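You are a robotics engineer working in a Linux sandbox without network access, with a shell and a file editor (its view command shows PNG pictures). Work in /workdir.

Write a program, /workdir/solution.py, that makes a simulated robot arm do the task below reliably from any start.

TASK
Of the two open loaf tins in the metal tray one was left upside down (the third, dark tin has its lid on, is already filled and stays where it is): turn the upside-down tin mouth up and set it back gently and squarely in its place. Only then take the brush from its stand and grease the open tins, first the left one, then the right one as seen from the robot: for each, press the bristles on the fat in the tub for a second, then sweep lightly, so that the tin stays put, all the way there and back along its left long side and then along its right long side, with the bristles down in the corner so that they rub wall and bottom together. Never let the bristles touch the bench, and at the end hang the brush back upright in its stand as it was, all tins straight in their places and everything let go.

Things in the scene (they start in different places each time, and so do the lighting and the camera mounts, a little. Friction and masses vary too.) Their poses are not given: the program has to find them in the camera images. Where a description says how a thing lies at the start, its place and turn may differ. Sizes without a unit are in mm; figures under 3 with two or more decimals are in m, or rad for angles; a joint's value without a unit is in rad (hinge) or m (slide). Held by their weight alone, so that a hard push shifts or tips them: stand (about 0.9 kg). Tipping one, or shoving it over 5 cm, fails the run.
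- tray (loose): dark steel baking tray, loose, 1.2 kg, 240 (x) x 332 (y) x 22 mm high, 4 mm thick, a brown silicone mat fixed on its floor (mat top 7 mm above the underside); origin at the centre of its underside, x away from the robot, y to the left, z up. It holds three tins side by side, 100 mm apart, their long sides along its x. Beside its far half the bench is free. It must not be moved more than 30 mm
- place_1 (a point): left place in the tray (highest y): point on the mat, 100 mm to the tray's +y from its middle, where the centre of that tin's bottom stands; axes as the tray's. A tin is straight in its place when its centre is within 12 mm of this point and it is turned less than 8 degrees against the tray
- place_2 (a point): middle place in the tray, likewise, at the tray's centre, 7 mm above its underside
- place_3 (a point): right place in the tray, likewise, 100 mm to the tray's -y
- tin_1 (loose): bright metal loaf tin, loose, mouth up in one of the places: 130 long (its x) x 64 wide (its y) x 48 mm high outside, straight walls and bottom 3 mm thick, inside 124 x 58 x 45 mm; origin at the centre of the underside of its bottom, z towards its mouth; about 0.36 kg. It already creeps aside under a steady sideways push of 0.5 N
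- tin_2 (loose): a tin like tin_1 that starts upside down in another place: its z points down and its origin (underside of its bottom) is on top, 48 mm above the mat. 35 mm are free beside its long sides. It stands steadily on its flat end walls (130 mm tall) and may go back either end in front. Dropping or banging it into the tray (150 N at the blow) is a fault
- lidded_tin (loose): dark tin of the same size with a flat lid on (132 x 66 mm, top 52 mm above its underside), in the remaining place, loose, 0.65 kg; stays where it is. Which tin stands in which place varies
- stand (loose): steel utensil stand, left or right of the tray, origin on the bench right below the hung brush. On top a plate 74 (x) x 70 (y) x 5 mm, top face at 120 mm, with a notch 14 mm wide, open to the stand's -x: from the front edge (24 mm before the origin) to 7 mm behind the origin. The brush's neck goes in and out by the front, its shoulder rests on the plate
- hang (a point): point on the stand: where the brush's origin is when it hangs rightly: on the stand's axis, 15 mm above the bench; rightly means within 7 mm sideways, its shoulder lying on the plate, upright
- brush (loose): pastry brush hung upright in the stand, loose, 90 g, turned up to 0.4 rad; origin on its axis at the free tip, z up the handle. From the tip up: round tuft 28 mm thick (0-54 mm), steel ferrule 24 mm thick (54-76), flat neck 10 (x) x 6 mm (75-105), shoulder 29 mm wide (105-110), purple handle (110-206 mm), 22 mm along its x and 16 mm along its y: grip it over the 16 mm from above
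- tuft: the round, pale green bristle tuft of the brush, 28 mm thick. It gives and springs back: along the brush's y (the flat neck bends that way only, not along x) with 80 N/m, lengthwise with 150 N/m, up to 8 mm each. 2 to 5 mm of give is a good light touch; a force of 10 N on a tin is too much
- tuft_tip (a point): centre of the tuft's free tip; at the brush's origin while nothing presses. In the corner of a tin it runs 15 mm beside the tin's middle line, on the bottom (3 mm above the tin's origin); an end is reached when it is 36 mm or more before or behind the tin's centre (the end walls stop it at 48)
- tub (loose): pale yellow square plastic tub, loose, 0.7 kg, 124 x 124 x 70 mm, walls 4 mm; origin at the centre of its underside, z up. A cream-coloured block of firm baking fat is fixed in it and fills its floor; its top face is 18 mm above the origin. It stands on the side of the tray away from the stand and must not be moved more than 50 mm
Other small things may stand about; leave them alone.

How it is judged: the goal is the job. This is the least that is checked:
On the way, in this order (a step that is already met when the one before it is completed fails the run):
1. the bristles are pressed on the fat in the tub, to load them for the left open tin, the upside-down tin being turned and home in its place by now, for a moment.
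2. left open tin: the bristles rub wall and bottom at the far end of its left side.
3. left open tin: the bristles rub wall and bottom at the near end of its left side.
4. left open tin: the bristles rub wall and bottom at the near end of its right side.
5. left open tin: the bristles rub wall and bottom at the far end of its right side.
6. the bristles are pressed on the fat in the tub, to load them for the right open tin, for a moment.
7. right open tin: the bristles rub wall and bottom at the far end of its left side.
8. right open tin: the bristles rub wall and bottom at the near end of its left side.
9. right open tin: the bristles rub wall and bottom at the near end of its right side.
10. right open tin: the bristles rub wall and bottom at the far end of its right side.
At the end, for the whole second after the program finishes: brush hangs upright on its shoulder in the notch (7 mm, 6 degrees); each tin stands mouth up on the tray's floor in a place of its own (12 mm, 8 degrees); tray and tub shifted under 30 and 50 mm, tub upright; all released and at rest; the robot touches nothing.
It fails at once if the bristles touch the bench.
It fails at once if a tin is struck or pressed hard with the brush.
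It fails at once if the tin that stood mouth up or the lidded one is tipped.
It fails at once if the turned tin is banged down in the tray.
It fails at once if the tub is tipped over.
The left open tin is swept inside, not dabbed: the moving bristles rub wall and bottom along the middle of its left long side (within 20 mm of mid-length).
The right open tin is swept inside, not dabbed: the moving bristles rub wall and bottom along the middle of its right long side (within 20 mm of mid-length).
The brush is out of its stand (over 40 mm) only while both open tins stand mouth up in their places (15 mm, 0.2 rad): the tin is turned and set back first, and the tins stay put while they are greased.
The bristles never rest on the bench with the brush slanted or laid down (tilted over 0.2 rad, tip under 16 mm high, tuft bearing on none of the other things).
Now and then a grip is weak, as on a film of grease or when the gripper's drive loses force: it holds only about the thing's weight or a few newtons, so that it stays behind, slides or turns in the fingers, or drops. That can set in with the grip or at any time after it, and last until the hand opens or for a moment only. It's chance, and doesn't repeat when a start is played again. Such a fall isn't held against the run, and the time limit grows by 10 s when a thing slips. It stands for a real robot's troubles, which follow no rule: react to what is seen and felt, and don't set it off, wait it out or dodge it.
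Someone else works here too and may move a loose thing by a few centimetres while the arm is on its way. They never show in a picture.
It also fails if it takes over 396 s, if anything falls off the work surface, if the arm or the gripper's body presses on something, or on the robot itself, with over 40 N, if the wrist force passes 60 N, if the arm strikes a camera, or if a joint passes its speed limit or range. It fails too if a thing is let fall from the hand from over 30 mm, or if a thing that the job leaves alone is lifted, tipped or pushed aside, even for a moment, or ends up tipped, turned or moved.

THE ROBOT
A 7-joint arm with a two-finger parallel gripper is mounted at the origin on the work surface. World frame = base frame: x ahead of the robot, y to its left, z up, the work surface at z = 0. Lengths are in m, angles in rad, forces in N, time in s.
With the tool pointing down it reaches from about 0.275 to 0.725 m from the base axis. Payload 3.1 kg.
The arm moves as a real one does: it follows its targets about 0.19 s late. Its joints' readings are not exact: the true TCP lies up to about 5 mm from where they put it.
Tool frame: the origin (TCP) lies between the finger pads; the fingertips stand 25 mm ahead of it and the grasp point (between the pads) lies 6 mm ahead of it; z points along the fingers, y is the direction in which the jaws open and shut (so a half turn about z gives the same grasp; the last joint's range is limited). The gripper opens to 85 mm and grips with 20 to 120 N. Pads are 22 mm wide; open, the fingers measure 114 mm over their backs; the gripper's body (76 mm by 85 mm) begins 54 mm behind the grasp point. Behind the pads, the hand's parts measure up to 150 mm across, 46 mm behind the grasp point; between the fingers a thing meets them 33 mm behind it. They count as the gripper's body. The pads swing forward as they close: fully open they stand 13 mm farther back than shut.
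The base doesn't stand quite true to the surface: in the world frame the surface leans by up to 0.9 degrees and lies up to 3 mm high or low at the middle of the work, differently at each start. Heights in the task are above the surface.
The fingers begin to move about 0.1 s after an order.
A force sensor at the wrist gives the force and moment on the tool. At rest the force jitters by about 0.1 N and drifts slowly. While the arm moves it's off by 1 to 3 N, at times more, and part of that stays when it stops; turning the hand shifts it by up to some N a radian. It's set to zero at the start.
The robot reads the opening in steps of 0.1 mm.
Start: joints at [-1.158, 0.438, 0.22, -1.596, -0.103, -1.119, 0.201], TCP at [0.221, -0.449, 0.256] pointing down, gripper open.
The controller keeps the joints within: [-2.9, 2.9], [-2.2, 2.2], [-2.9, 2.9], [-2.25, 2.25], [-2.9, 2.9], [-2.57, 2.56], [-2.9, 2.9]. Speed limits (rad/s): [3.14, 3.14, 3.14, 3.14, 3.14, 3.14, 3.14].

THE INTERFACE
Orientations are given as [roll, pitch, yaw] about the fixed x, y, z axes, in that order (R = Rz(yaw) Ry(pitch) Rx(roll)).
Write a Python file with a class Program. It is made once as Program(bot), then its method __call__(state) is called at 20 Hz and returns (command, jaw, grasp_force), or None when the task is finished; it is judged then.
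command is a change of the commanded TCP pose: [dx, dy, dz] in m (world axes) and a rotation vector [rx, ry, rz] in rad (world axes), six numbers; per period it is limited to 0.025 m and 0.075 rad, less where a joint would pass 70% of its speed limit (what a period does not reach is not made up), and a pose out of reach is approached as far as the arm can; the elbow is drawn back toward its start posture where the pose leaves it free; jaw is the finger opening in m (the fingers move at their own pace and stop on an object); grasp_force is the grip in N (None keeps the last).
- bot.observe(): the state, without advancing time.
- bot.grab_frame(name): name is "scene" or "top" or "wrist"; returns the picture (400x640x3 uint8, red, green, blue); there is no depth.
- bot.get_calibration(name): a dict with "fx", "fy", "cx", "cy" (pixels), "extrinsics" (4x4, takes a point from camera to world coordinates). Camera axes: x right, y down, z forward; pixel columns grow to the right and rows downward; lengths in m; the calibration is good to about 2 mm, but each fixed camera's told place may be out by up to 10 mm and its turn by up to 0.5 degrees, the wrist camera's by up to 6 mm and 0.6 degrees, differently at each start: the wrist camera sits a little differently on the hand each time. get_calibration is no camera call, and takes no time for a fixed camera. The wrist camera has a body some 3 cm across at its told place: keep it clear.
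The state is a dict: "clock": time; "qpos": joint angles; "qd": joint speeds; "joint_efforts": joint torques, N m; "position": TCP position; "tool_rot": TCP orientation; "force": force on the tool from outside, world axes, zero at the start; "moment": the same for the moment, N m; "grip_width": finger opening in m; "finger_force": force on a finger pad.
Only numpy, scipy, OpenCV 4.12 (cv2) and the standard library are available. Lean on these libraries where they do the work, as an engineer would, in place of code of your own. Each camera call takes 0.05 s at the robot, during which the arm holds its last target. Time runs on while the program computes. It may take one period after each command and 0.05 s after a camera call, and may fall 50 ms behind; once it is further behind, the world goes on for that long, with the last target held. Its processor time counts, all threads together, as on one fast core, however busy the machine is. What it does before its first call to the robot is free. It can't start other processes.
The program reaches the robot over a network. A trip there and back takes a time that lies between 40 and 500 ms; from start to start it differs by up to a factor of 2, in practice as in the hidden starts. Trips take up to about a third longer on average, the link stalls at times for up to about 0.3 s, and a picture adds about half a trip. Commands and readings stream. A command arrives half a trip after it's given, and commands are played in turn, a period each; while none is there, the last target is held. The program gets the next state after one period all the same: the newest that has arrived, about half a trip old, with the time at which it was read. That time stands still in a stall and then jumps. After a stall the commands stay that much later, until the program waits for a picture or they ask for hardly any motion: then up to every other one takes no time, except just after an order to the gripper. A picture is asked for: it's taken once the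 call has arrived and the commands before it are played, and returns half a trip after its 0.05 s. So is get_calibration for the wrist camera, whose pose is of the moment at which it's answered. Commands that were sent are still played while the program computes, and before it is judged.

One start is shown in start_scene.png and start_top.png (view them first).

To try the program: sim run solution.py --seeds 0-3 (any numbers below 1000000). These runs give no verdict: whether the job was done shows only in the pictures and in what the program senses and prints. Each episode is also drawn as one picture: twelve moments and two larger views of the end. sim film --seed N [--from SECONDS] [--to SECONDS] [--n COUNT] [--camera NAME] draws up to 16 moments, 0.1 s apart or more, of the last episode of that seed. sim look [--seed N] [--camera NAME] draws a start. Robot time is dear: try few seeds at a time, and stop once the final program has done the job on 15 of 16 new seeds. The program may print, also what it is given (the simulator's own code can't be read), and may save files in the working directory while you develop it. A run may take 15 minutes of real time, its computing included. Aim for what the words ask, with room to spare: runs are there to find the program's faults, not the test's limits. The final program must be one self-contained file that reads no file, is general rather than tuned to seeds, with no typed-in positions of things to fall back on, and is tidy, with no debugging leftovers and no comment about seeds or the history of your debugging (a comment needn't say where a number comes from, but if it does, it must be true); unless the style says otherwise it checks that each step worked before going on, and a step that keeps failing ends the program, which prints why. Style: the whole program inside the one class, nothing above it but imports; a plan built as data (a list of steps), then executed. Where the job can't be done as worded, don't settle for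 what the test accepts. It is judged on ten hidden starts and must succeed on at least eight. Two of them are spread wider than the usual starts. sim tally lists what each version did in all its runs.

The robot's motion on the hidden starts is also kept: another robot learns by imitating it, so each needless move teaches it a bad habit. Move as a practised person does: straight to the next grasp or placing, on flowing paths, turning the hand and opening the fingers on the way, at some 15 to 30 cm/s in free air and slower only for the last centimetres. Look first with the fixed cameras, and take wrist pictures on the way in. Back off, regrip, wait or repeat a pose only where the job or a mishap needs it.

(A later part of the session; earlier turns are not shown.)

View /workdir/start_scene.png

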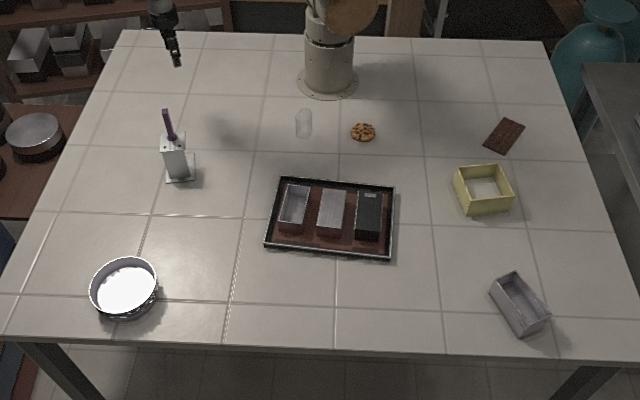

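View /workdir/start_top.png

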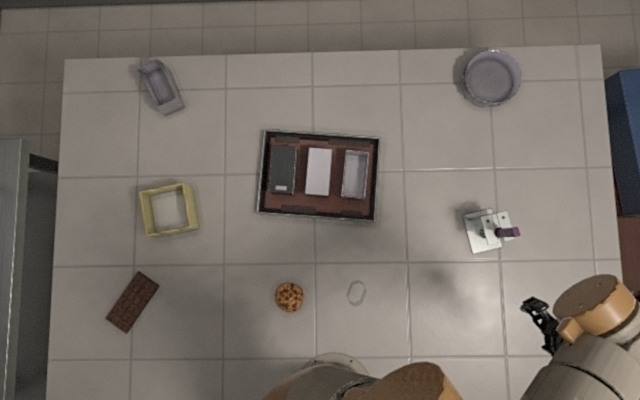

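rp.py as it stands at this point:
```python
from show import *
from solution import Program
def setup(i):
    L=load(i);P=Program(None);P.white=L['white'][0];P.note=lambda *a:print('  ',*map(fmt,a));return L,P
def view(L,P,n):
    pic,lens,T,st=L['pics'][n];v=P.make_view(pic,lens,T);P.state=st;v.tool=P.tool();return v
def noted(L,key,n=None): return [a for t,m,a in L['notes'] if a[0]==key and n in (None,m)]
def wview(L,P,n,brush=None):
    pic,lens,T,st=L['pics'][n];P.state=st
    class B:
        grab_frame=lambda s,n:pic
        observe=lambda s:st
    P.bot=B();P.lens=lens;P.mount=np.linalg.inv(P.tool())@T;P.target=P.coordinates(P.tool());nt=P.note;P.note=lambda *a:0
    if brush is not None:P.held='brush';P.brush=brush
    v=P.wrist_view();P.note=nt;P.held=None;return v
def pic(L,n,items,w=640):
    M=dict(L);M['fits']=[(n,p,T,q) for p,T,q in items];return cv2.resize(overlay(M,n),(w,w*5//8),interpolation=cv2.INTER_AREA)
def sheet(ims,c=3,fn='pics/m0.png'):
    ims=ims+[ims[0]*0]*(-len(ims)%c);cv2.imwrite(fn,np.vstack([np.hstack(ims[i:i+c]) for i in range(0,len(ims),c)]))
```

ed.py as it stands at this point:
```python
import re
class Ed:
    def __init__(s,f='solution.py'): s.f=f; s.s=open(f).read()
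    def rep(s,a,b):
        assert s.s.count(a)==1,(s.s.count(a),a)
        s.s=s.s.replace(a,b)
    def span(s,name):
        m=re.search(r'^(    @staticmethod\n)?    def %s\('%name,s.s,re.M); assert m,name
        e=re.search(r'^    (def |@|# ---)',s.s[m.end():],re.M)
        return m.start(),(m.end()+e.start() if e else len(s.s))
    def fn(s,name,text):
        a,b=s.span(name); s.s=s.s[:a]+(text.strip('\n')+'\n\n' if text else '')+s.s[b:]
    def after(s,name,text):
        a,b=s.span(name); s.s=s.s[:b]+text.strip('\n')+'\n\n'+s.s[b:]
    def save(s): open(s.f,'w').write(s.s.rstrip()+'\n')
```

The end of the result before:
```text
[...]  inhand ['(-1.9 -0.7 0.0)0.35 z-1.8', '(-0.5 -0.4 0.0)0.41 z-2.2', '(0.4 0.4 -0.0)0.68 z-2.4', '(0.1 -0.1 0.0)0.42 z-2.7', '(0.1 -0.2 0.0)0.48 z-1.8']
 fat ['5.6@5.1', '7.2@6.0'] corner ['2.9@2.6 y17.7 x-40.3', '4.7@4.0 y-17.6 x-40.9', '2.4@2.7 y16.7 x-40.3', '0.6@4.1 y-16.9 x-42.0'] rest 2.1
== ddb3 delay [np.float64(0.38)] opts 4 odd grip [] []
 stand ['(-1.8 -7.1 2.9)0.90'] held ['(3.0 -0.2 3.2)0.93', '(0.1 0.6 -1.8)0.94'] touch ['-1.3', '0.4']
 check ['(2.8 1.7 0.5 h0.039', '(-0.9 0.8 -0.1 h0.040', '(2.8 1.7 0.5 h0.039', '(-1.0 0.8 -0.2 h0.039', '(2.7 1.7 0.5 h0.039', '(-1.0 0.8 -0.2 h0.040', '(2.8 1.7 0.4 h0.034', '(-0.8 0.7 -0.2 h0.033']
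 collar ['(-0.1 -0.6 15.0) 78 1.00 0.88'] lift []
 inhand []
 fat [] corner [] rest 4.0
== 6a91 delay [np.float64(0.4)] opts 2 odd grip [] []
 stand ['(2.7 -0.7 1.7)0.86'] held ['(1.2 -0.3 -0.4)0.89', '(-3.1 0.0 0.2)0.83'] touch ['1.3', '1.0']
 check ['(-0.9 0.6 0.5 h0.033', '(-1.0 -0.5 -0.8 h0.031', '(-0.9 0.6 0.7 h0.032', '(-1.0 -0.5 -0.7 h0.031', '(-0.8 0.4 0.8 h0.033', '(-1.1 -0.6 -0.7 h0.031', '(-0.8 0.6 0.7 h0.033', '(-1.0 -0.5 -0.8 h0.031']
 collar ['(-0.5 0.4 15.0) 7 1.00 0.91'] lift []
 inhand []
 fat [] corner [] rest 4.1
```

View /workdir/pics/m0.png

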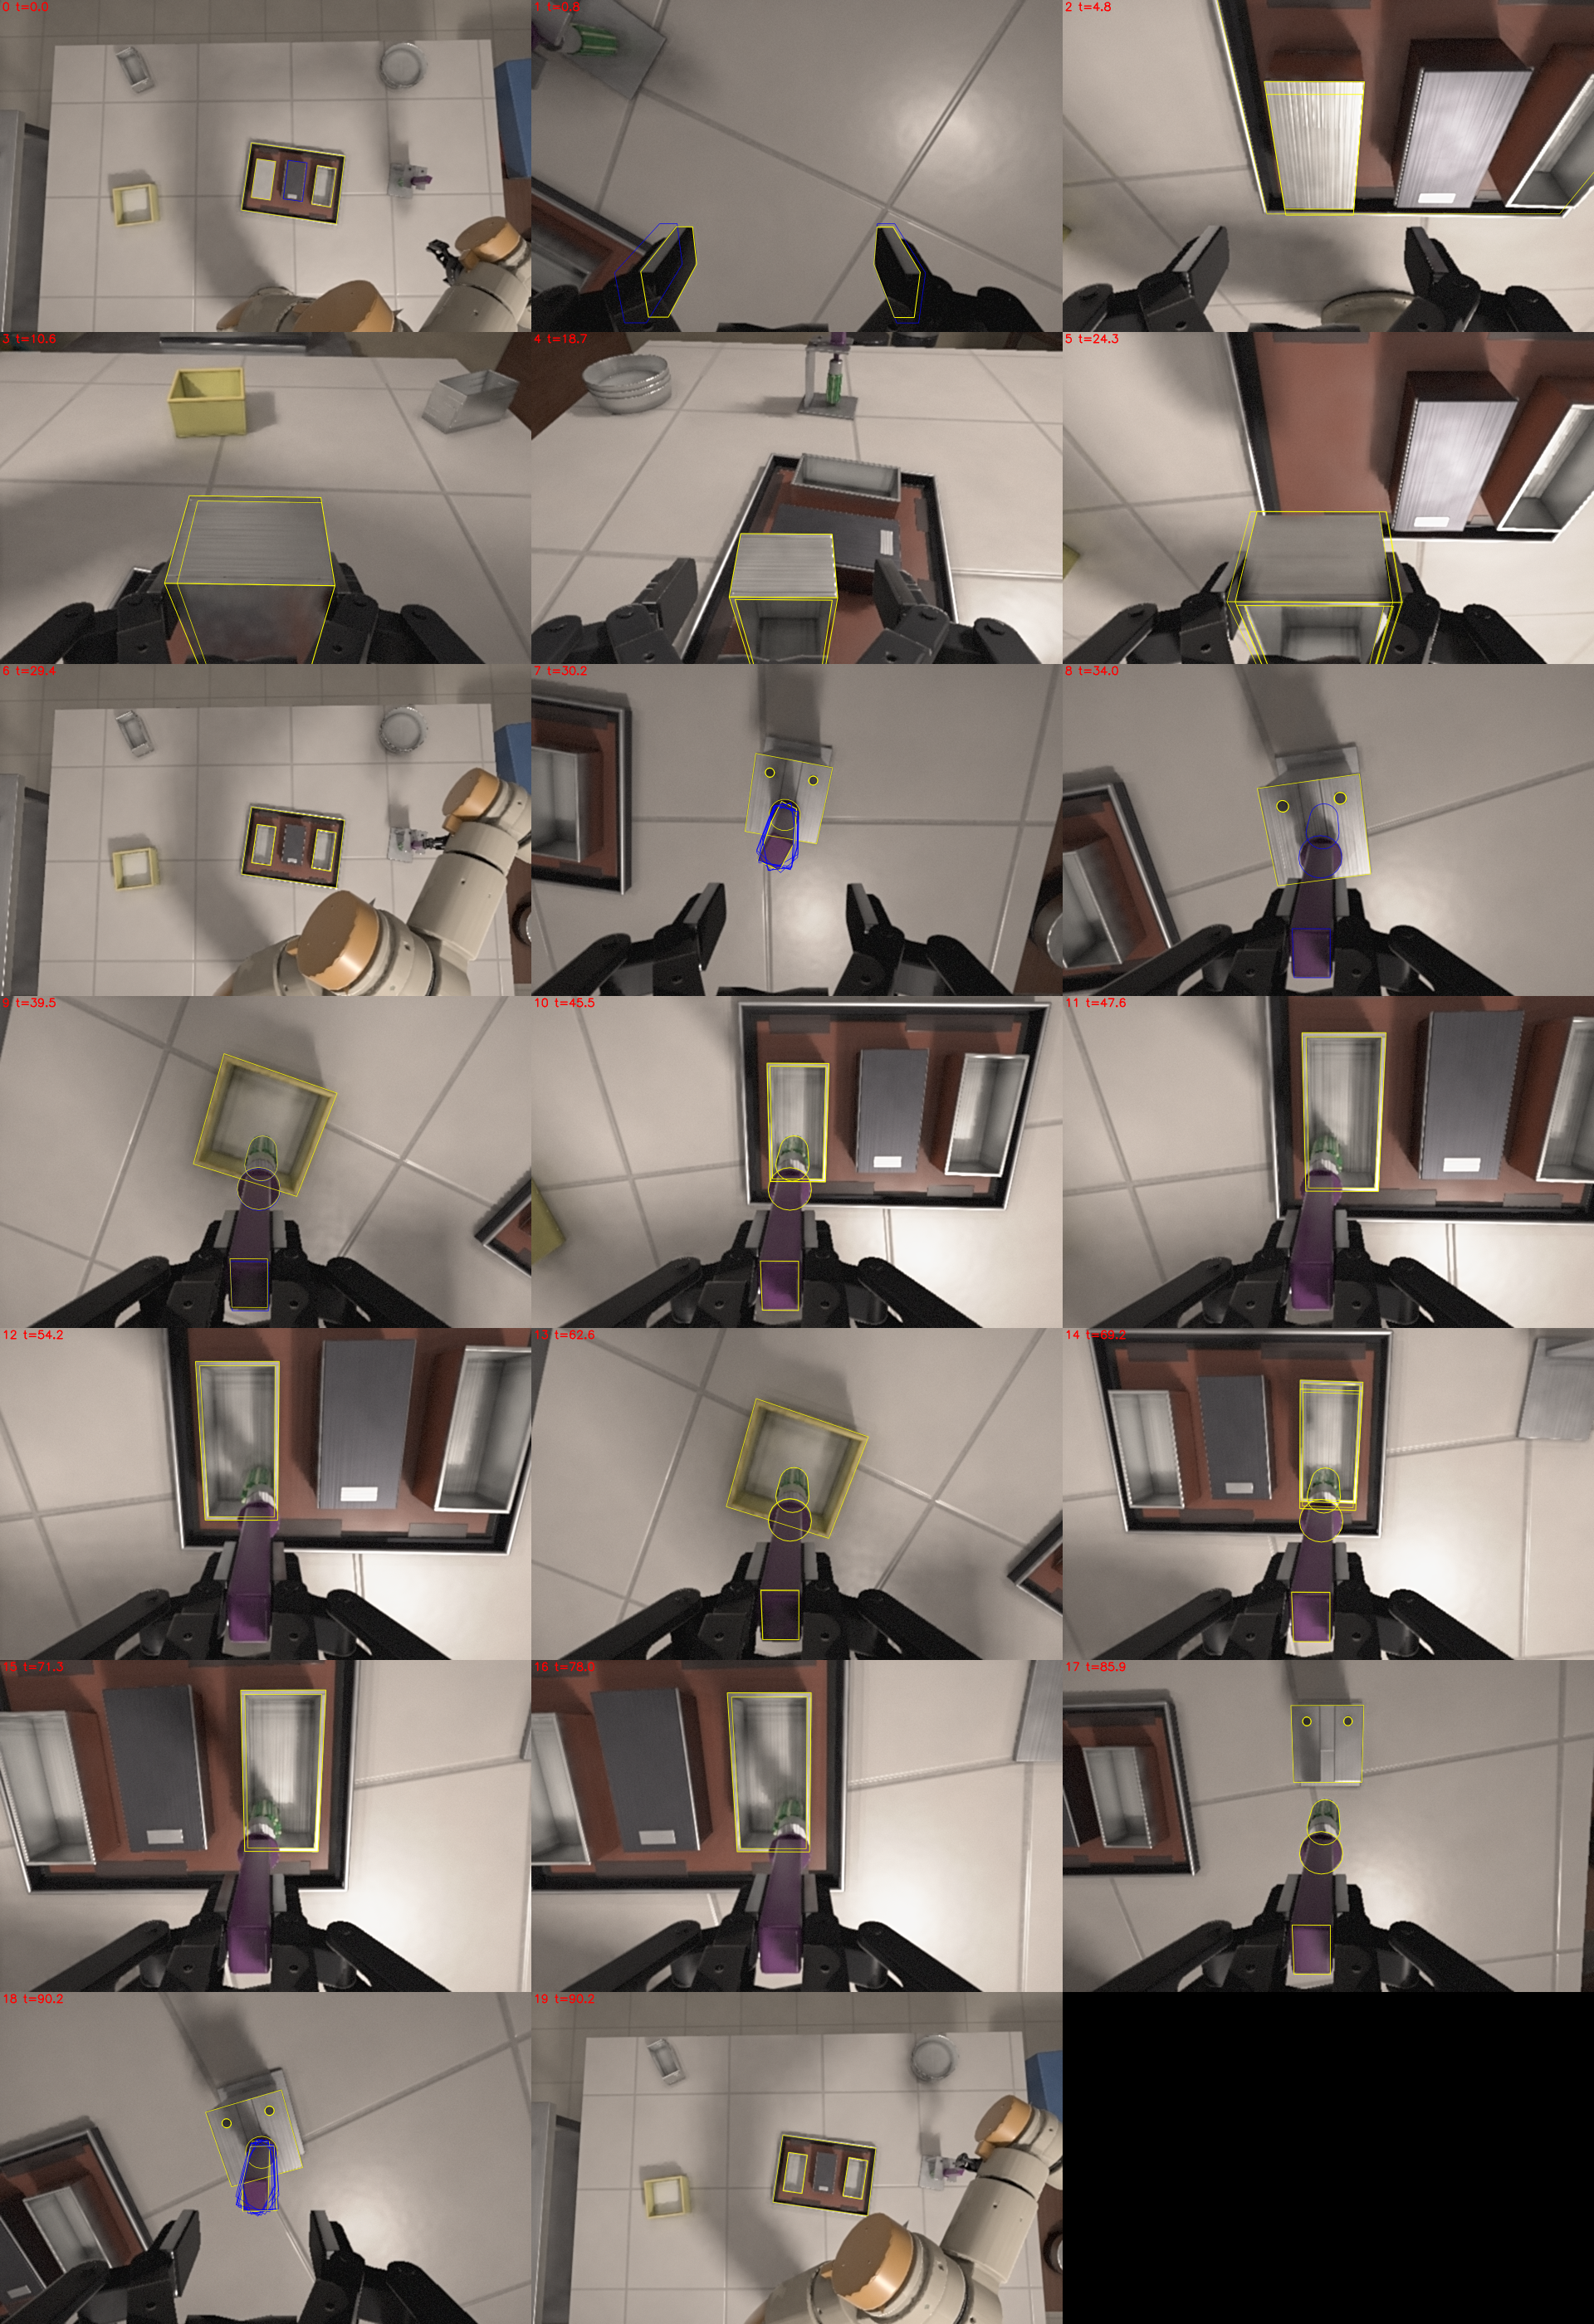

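```bash
cd /workdir && cat > t20.py <<'E'
from rp import *
ims=[]
for id in ['a0c4','9728','ebfb','e9f0']:
    L=load(id)
    for n in (8,9,10,11,13,14,17):
        im=overlay(L,n,2,False)[260:800,490:760]
        ims.append(im)
sheet(ims,7)
E
python3 t20.py
```

View /workdir/pics/m0.png

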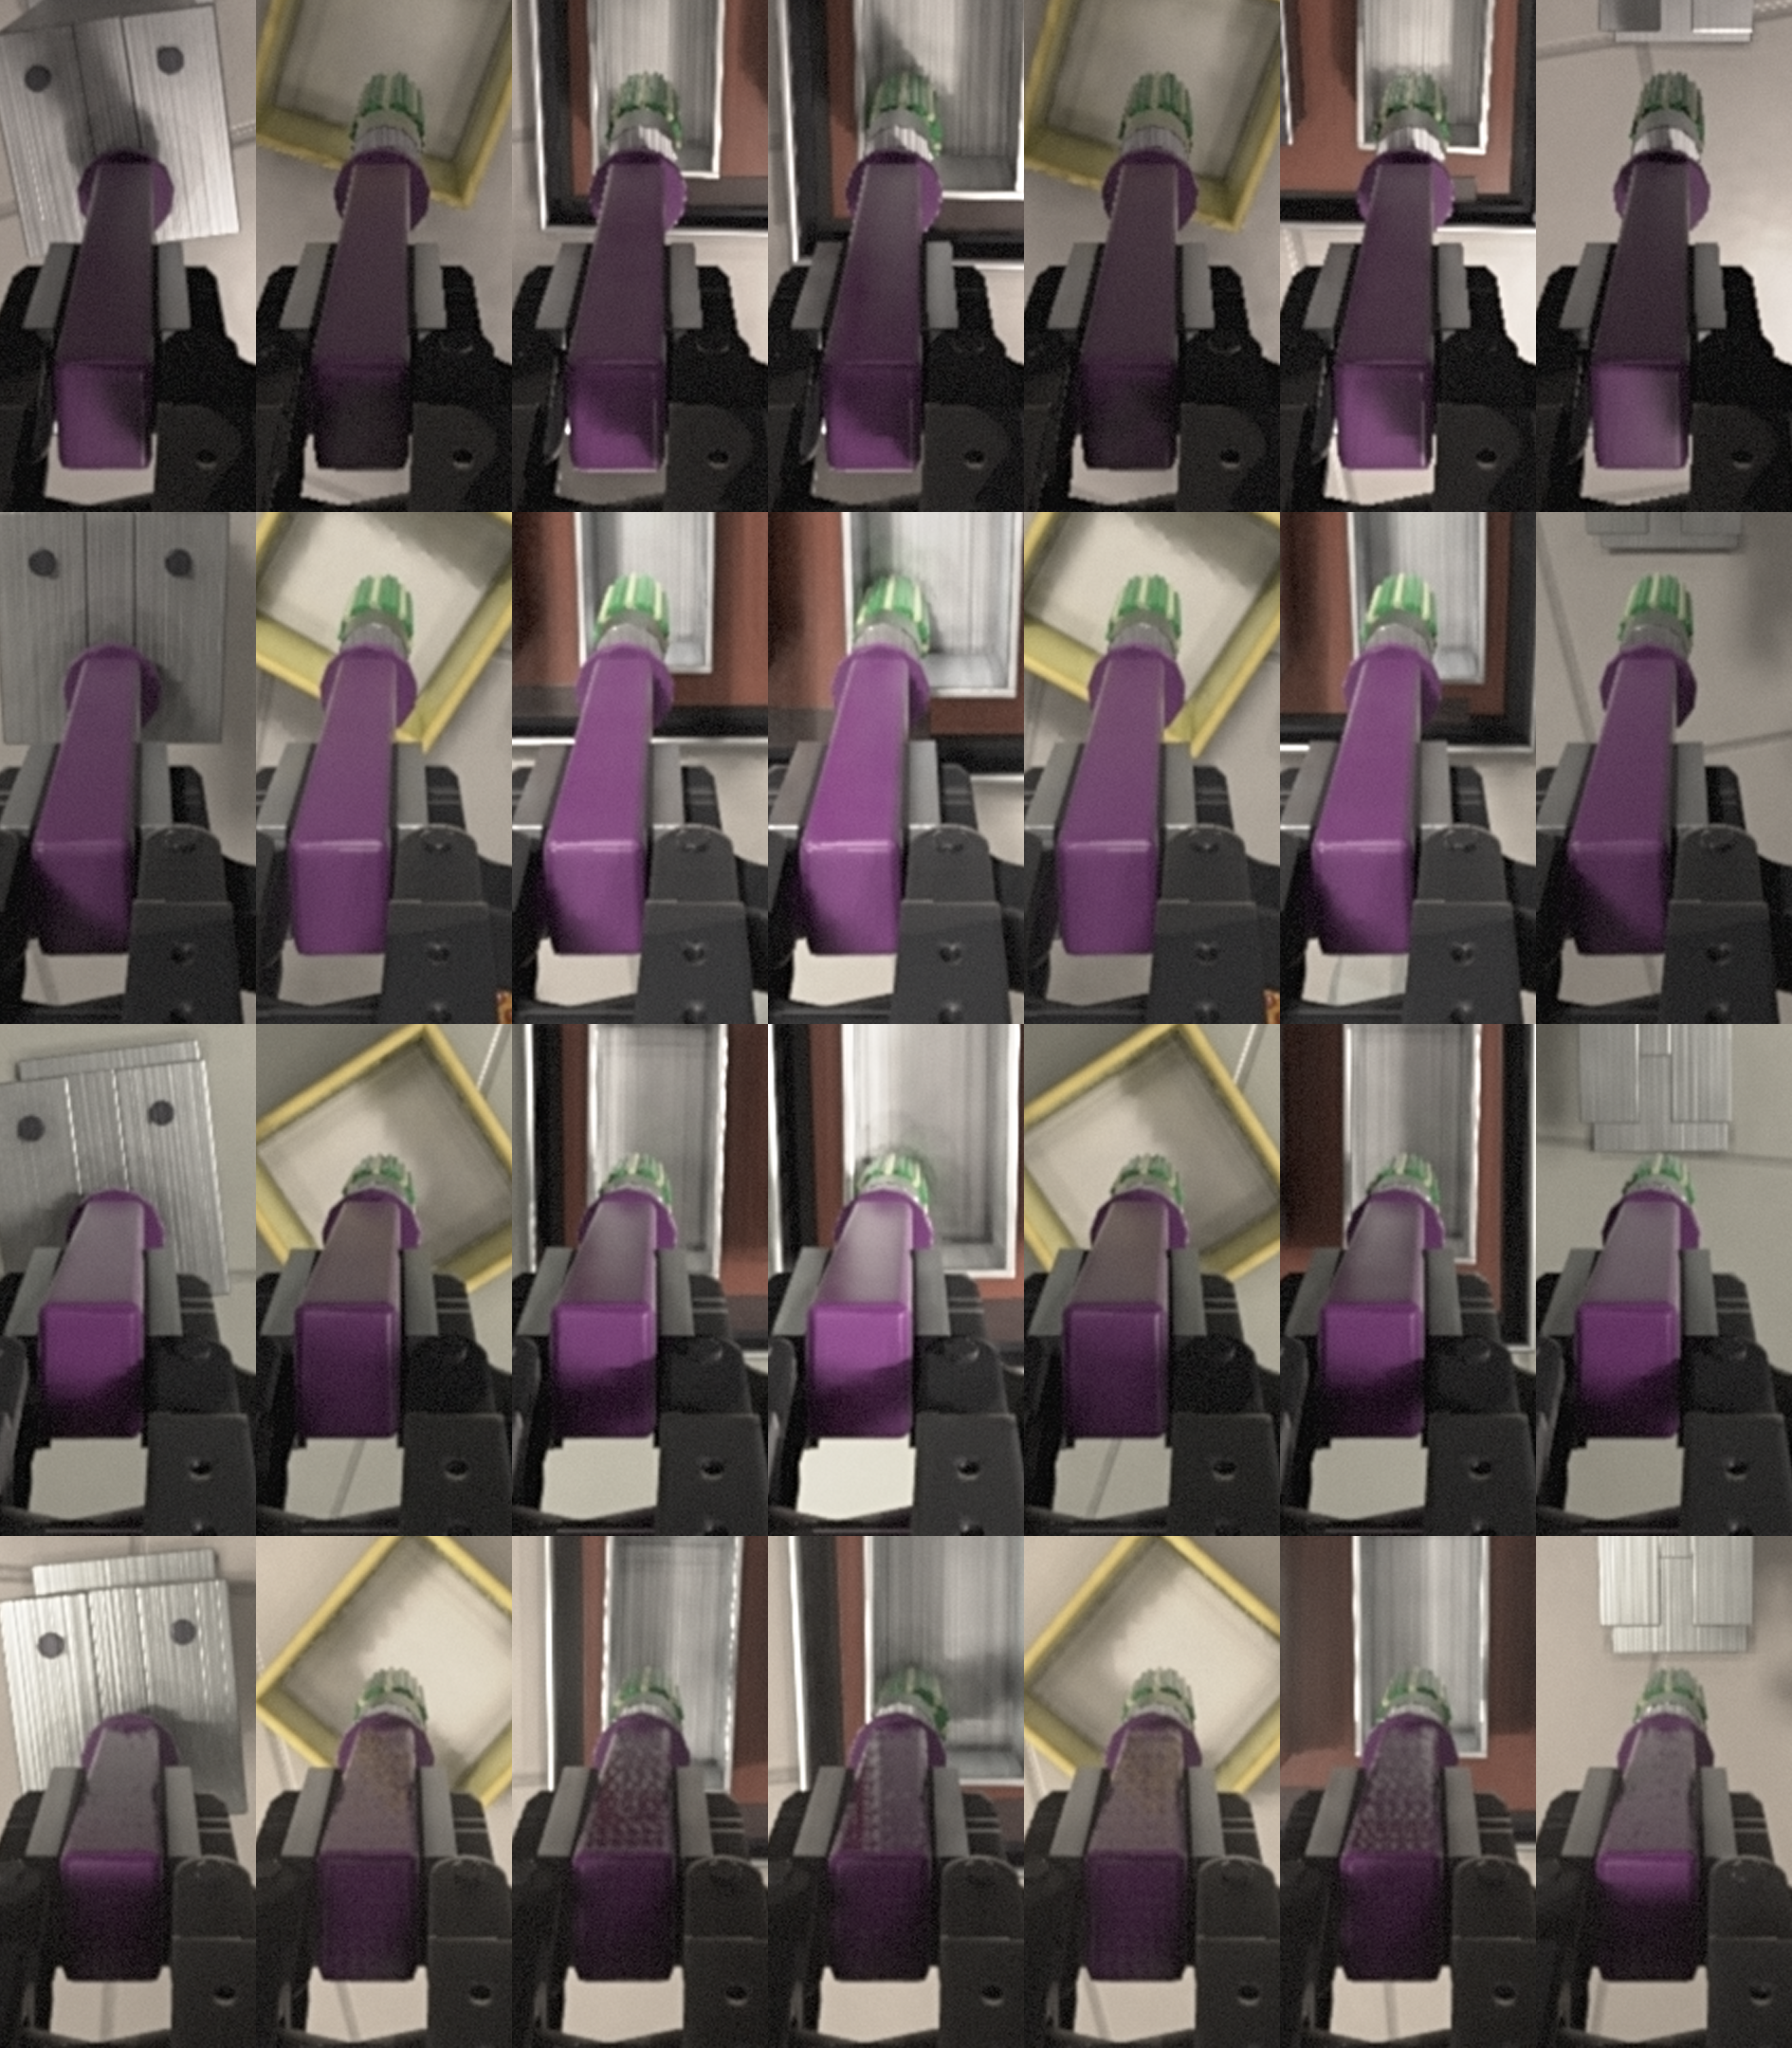

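```bash
cd /workdir && cp solution.py v9.py && cat > e1.py <<'E'
from ed import Ed
e=Ed()
e.fn('outline','''
    def outline(self, view, parts, T, hidden, spacing=4.0):
        """Visible points on the outlines of convex parts: object point, image normal, colour, polarity.

        A part is (corners, colour, polarity, solids in front of it...); polarity 0 takes any edge.
        """
        visible, (h, w) = [], hidden.shape
        for corners, colour, polarity, *solids in parts(view, T) if callable(parts) else parts:
            px = self.project(view, self.apply(T, corners))
            ring = cv2.convexHull(px.astype(np.float32), returnPoints=False).ravel()
            rows = []
            for a, b in zip(ring, np.roll(ring, -1)):
                along = px[b] - px[a]
                length = np.hypot(*along)
                count = int(np.clip(length / spacing, 1, 60))
                t = (np.arange(count)[:, None] + 0.5) / count
                normal = np.array([along[1], -along[0]]) / max(length, 1e-6)
                rows.append(np.hstack([corners[a] + t * (corners[b] - corners[a]),
                                       np.tile([*normal, *colour, polarity], (count, 1))]))
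            rows = np.vstack(rows)
            u, v = self.project(view, self.apply(T, rows[:, :3])).round().astype(int).T
            seen = (u > 3) & (u < w - 4) & (v > 3) & (v < h - 4)
            mask = hidden | self.cover(view, [self.apply(T, solid) for solid in solids], 1) if solids else hidden
            seen[seen] = mask[v[seen], u[seen]] == 0
            visible.append(rows[seen])
        return np.vstack(visible + [np.zeros((0, 9))])
''')
e.fn('fit','''
    def fit(self, view, parts, start, spread, reach=(6, 4, 2.5, 2), axes=np.eye(3)):
        """Pull a pose onto the image edges; returns it with the share of its outline that found an edge.

        spread is the prior deviation along and about the axes, reach the pixels searched in each round.
        """
        def moved(x):
            T = np.eye(4)
            T[:3, :3] = cv2.Rodrigues(axes @ x[3:])[0] @ start[:3, :3]
            T[:3, 3] = start[:3, 3] + axes @ x[:3]
            return T

        x, prior = np.zeros(6), np.diag(1 / np.square(spread))
        for radius in reach:
            rows = self.outline(view, parts, moved(x), view.hidden)
            if len(rows) < 8:
                return start, 0.0
            px = self.project(view, self.apply(moved(x), rows[:, :3]))
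            offsets = np.arange(-radius, radius + 0.1, 0.5)
            edge = self.contrast(view, px, rows, offsets)
            peaks = (edge[:, 1:-1] >= edge[:, :-2]) & (edge[:, 1:-1] >= edge[:, 2:])
            best = np.argmax(peaks * edge[:, 1:-1] * np.exp(-0.7 * (offsets[1:-1] / radius) ** 2), 1)
            i = np.arange(len(rows))
            lo, mid, hi = edge[i, best], edge[i, best + 1], edge[i, best + 2]
            gap = offsets[best + 1] + 0.25 * np.clip((hi - lo) / np.maximum(2 * mid - lo - hi, 1e-6), -1, 1)
            weight = peaks[i, best] * np.clip((mid - 0.012) / 0.04, 0, 1)
            J = np.stack([((self.project(view, self.apply(moved(x + 1e-5 * e), rows[:, :3])) - px)
                           * rows[:, 3:5]).sum(1) / 1e-5 for e in np.eye(6)], 1)
            step = np.zeros(6)
            for scale in (radius / 2, radius / 3, radius / 4, radius / 5):
                w = weight / (1 + ((gap - J @ step) / scale) ** 2)
                step = np.linalg.solve(J.T * w @ J + prior, J.T * w @ gap - prior @ x)
            x = x + step
        return moved(x), float(np.mean((weight > 0.2) & (np.abs(gap - J @ step) < 1.0)))
''')
e.fn('best_fit','')
e.after('fit','''
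    def best_fit(self, view, parts, guesses, spread, reach=(4, 3, 2), axes=np.eye(3)):
        return max((self.fit(view, parts, guess, spread, reach, axes) for guess in guesses), key=lambda fit: fit[1])
''')
e.fn('scan','''
    def scan(self, view, parts, poses, span, step, count=4):
        """Try every shift of each pose within span along its own axes; returns the most promising."""
        steps = [np.arange(-round(s / step), round(s / step) + 1) for s in span]
        shifts = step * np.stack(np.meshgrid(*steps), -1).reshape(-1, 3)
        found = [(-1.0, poses[0])]
        for T in poses:
            rows = self.outline(view, parts, T, view.hidden)
            if len(rows) < 12:
                continue
            px = self.project(view, self.apply(T, rows[:, :3]))
            slopes = np.array([((self.project(view, self.apply(T, rows[:, :3] + 1e-4 * axis)) - px)
                                * rows[:, 3:5]).sum(1) / 1e-4 for axis in np.eye(3)])
            moves = np.rint(shifts @ slopes).astype(int)
            offsets = np.arange(moves.min(), moves.max() + 1.0)
            edge = np.tanh(np.maximum(self.contrast(view, px, rows, offsets), 0) / 0.05)
            edge = cv2.GaussianBlur(edge, (0, 1), 0.3 * step * np.abs(slopes).max(0).mean())
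            score = edge[np.arange(len(rows)), moves - moves.min()].mean(1)
            score -= 0.01 * (shifts ** 2).sum(1) / max(span) ** 2
            for _ in range(count):
                best = shifts[score.argmax()]
                found.append((score.max(), T @ self.pose(best)))
                score[np.linalg.norm(shifts - best, axis=1) < 2.5 * step] = -1
        return [T for _, T in sorted(found, key=lambda item: -item[0])[:count]]
''')
e.fn('cover','''
    def cover(self, view, solids, grow=3):
        """The mask of the pixels that convex solids take up."""
        mask = np.zeros(view.image.shape[:2], np.uint8)
        for solid in solids:
            cv2.fillConvexPoly(mask, cv2.convexHull(self.project(view, solid).round().astype(np.int32)), 1)
        return cv2.dilate(mask, np.ones((2 * grow + 1,) * 2, np.uint8))

    def masked(self, view, solids, grow=3):
        """The view with what lies behind the solids left out."""
        return Bag(**{**vars(view), "hidden": view.hidden | self.cover(view, solids, grow)})
''')
e.save()
E
python3 e1.py; cat > t21.py <<'E'
from rp import *
import time
ims=[]
for id in ['a0c4','9728','ebfb','e9f0']:
    L,P=setup(id)
    b0=noted(L,'gripped')[0][1]
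    pivot=P.pose((0,0,P.GRIP_HEIGHT))
    sh=lambda s:s-pivot[:3,3]
    top=P.box((-11,11),(-6,6),(206,))
    print(id,fmt(b0))
    for n in (8,9,10,11,12,13,14,15,17):
        v=wview(L,P,n)
        pads=[P.apply(np.linalg.inv(b0),P.box((-13,13),(s*7,s*24),(-30,26))) for s in (1,-1)]
        v.hidden=0*v.hidden
        parts=[(sh(P.collar),P.DARK_PURPLE,1,sh(P.handle),*map(sh,pads)),
               (sh(P.tuft),P.GREEN,1,sh(P.collar),sh(P.handle),sh(P.ferrule),*map(sh,pads)),
               (sh(P.box((-10.7,),(-5,5),(205.7,))),P.GREY,0)]
        if n==8: del parts[1]
        T=v.tool@b0@pivot
        t=time.time()
        g=P.scan(v,parts,[T],(0.008,0.003,0.0),0.001)
        F,q=P.best_fit(v,parts,g,np.array([.003,.002,.0001,.01,.01,.001]),(4,3,2),T[:3,:3])
        g=P.scan(v,parts,[T],(0.008,0.003,0.014),0.001)
        F2,q2=P.best_fit(v,parts,g,np.array([.003,.002,.005,.01,.005,.001]),(4,3,2),T[:3,:3])
        print(n,fmt(np.linalg.inv(T)@F),'%.2f'%q,'tip',(P.apply(np.linalg.inv(v.tool@b0)@F,-pivot[:3,3])*1e3).round(1),'|',fmt(np.linalg.inv(T)@F2),'%.2f'%q2,len(P.outline(v,parts,F,v.hidden)),'%.2f'%(time.time()-t))
        if n in (8,9,10,11,13,14,17):
            M=dict(L);M['fits']=[(n,[p[:3] for p in parts],F,q)];ims.append(overlay(M,n)[260:800,490:760])
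sheet(ims,7)
E
python3 t21.py
```

View /workdir/pics/m0.png

```text
a0c4 [0.0 0.0 184.4|180.0 0.0 0.0]
8 [-0.2 -0.3 -0.0|-0.0 0.7 0.0] 0.76 tip [-2.5 -0.3  0. ] | [-2.0 -0.1 -2.2|0.0 0.0 0.0] 0.84 33 0.05
9 [-0.2 -0.7 0.0|-0.1 0.0 0.0] 0.79 tip [-0.2 -1.   0. ] | [-1.4 0.3 -1.4|-0.4 -0.1 0.0] 0.86 52 0.10
10 [0.2 1.1 -0.0|-0.7 0.1 0.0] 0.71 tip [-0.1 -1.   0. ] | [2.1 -0.9 9.4|-0.0 0.0 0.0] 0.78 52 0.08
11 [0.2 -0.2 -0.0|-0.7 0.1 -0.0] 0.63 tip [-0.2 -2.4  0. ] | [-0.7 0.1 -1.0|-0.8 -0.0 0.0] 0.69 51 0.07
12 [0.2 1.0 0.0|-0.0 0.1 0.0] 0.71 tip [-0.   0.9  0. ] | [-1.8 -0.5 -2.3|0.3 -0.1 -0.0] 0.72 51 0.07
13 [-0.2 -0.5 -0.0|-0.2 0.0 -0.0] 0.83 tip [-0.2 -1.  -0. ] | [-1.0 -0.0 -0.9|-0.3 -0.1 0.0] 0.82 52 0.06
14 [-0.1 -0.1 -0.0|-0.3 0.2 -0.0] 0.67 tip [-0.7 -0.9 -0. ] | [2.9 -0.9 11.8|0.0 0.0 -0.0] 0.69 52 0.06
15 [-0.1 -0.6 -0.0|0.3 0.3 0.0] 0.67 tip [-1.   0.2  0. ] | [-0.7 -0.6 -0.8|0.2 -0.0 0.0] 0.65 52 0.07
17 [-0.0 -0.4 -0.0|-0.1 0.1 -0.0] 0.92 tip [-0.4 -0.8 -0. ] | [-0.9 -0.0 -1.0|-0.3 -0.1 0.0] 0.94 52 0.08
9728 [-0.0 0.0 185.1|180.0 0.0 0.0]
8 [2.8 2.0 -0.0|-0.1 0.8 -0.0] 0.71 tip [0.3 1.7 0. ] | [-1.6 0.4 -5.5|-0.0 0.0 0.0] 0.94 35 0.08
9 [2.8 -0.4 -0.0|0.1 0.8 0.0] 0.65 tip [0.3 0.  0. ] | [-1.0 0.5 -4.9|-0.2 -0.1 0.0] 0.88 54 0.07
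10 [2.8 1.6 -0.0|-0.5 0.8 -0.0] 0.61 tip [0.4 0.  0. ] | [-0.8 0.6 -4.5|-0.2 -0.0 0.0] 0.78 54 0.07
11 [2.7 -0.6 -0.0|-0.0 1.0 0.0] 0.61 tip [-0.4 -0.7  0. ] | [-0.8 0.8 -4.5|-0.5 0.0 0.0] 0.75 54 0.07
12 [2.8 1.6 -0.0|0.3 0.7 0.0] 0.59 tip [0.6 2.5 0. ] | [-1.5 0.3 -5.4|0.5 -0.1 -0.0] 0.65 54 0.07
13 [2.8 -0.3 -0.0|0.1 0.8 0.0] 0.65 tip [0.2 0.1 0. ] | [-1.1 0.6 -5.0|-0.2 -0.1 0.0] 0.90 54 0.08
14 [2.8 1.5 -0.0|-0.5 0.8 -0.0] 0.63 tip [0.4 0.  0. ] | [-0.9 0.5 -4.7|-0.2 -0.1 0.0] 0.78 54 0.08
15 [1.4 0.8 -0.0|-0.3 0.7 -0.0] 0.54 tip [-0.8 -0.2  0. ] | [-1.4 0.8 -5.2|-0.4 0.0 0.0] 0.73 54 0.08
17 [2.8 0.9 -0.0|-0.2 0.8 -0.0] 0.67 tip [0.4 0.2 0. ] | [-1.5 0.6 -5.4|-0.1 -0.1 0.0] 0.88 54 0.07
ebfb [-35.3 0.0 180.3|180.0 -11.5 0.0]
8 [3.9 0.4 -0.0|0.1 0.5 0.0] 1.00 tip [2.3 0.6 0. ] | [2.9 0.7 -2.5|0.0 -0.0 0.0] 1.00 29 0.05
9 [4.0 0.5 -0.0|0.0 0.4 0.0] 0.83 tip [ 2.8  0.6 -0. ] | [3.0 0.7 -2.3|0.0 -0.1 -0.0] 0.98 41 0.06
10 [4.0 0.4 -0.0|0.0 0.4 0.0] 0.86 tip [2.8 0.4 0. ] | [3.2 0.6 -2.0|-0.0 -0.0 0.0] 0.86 42 0.07
11 [4.0 0.6 -0.0|-0.1 0.4 -0.0] 0.74 tip [2.6 0.2 0. ] | [2.9 0.9 -2.4|-0.2 -0.0 -0.0] 0.81 42 0.07
12 [4.0 0.1 -0.0|0.5 0.4 0.0] 0.71 tip [2.7 1.6 0. ] | [3.0 -0.0 -2.2|0.5 -0.0 -0.0] 0.74 41 0.06
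13 [4.0 0.5 -0.0|0.1 0.3 0.0] 0.83 tip [ 2.9  0.9 -0. ] | [2.8 0.6 -2.7|0.1 -0.2 -0.0] 0.93 41 0.07
14 [4.1 0.6 -0.0|-0.1 0.4 -0.0] 0.81 tip [2.8 0.2 0. ] | [3.1 0.8 -2.3|-0.1 -0.0 0.0] 0.86 42 0.06
15 [4.0 0.6 -0.0|-0.3 0.5 -0.0] 0.79 tip [ 2.5 -0.4  0. ] | [2.9 1.0 -2.4|-0.4 -0.0 0.0] 0.82 42 0.06
17 [4.0 0.2 -0.0|0.2 0.4 0.0] 0.83 tip [2.6 0.9 0. ] | [2.9 0.8 -2.5|-0.0 -0.1 -0.0] 0.91 42 0.06
e9f0 [-28.3 -0.0 181.7|180.0 -9.2 0.0]
8 [0.8 -2.2 -0.0|0.1 0.4 0.0] 0.72 tip [-0.3 -1.8  0. ] | [-2.1 0.2 -4.9|0.0 0.0 0.0] 0.96 32 0.05
9 [0.6 -1.2 -0.0|0.2 0.9 0.0] 0.77 tip [-2.1 -0.7  0. ] | [-2.5 0.2 -5.5|-0.3 0.0 -0.0] 0.92 47 0.07
10 [0.5 0.2 -0.0|-0.4 1.2 -0.0] 0.87 tip [-3.2 -1.   0. ] | [-2.4 0.1 -5.3|-0.3 0.0 0.0] 0.85 45 0.07
11 [-0.5 0.4 -0.0|-0.0 0.6 -0.0] 0.62 tip [-2.5  0.2  0. ] | [-2.8 -0.0 -6.0|0.1 0.0 0.0] 0.68 47 0.07
12 [0.7 1.3 -0.0|-0.1 0.7 -0.0] 0.69 tip [-1.4  0.8  0. ] | [-2.5 0.1 -5.6|0.2 -0.1 -0.0] 0.75 46 0.07
13 [0.5 -0.2 -0.0|-0.1 1.1 -0.0] 0.77 tip [-2.8 -0.7  0. ] | [-2.6 0.2 -5.7|-0.2 -0.0 0.0] 0.92 44 0.07
14 [0.6 0.5 -0.0|-0.4 1.0 -0.0] 0.66 tip [-2.6 -0.7  0. ] | [-2.4 -0.0 -5.3|-0.2 -0.0 0.0] 0.79 47 0.06
15 [0.8 -2.3 -0.0|0.2 0.3 0.0] 0.58 tip [-0.1 -1.7  0. ] | [-2.5 0.0 -5.5|-0.1 -0.0 -0.0] 0.64 48 0.06
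17 [-0.5 -0.1 -0.0|-0.2 0.5 -0.0] 0.91 tip [-2.2 -0.8  0. ] | [-2.1 0.1 -4.9|-0.3 0.0 0.0] 1.00 48 0.06
```

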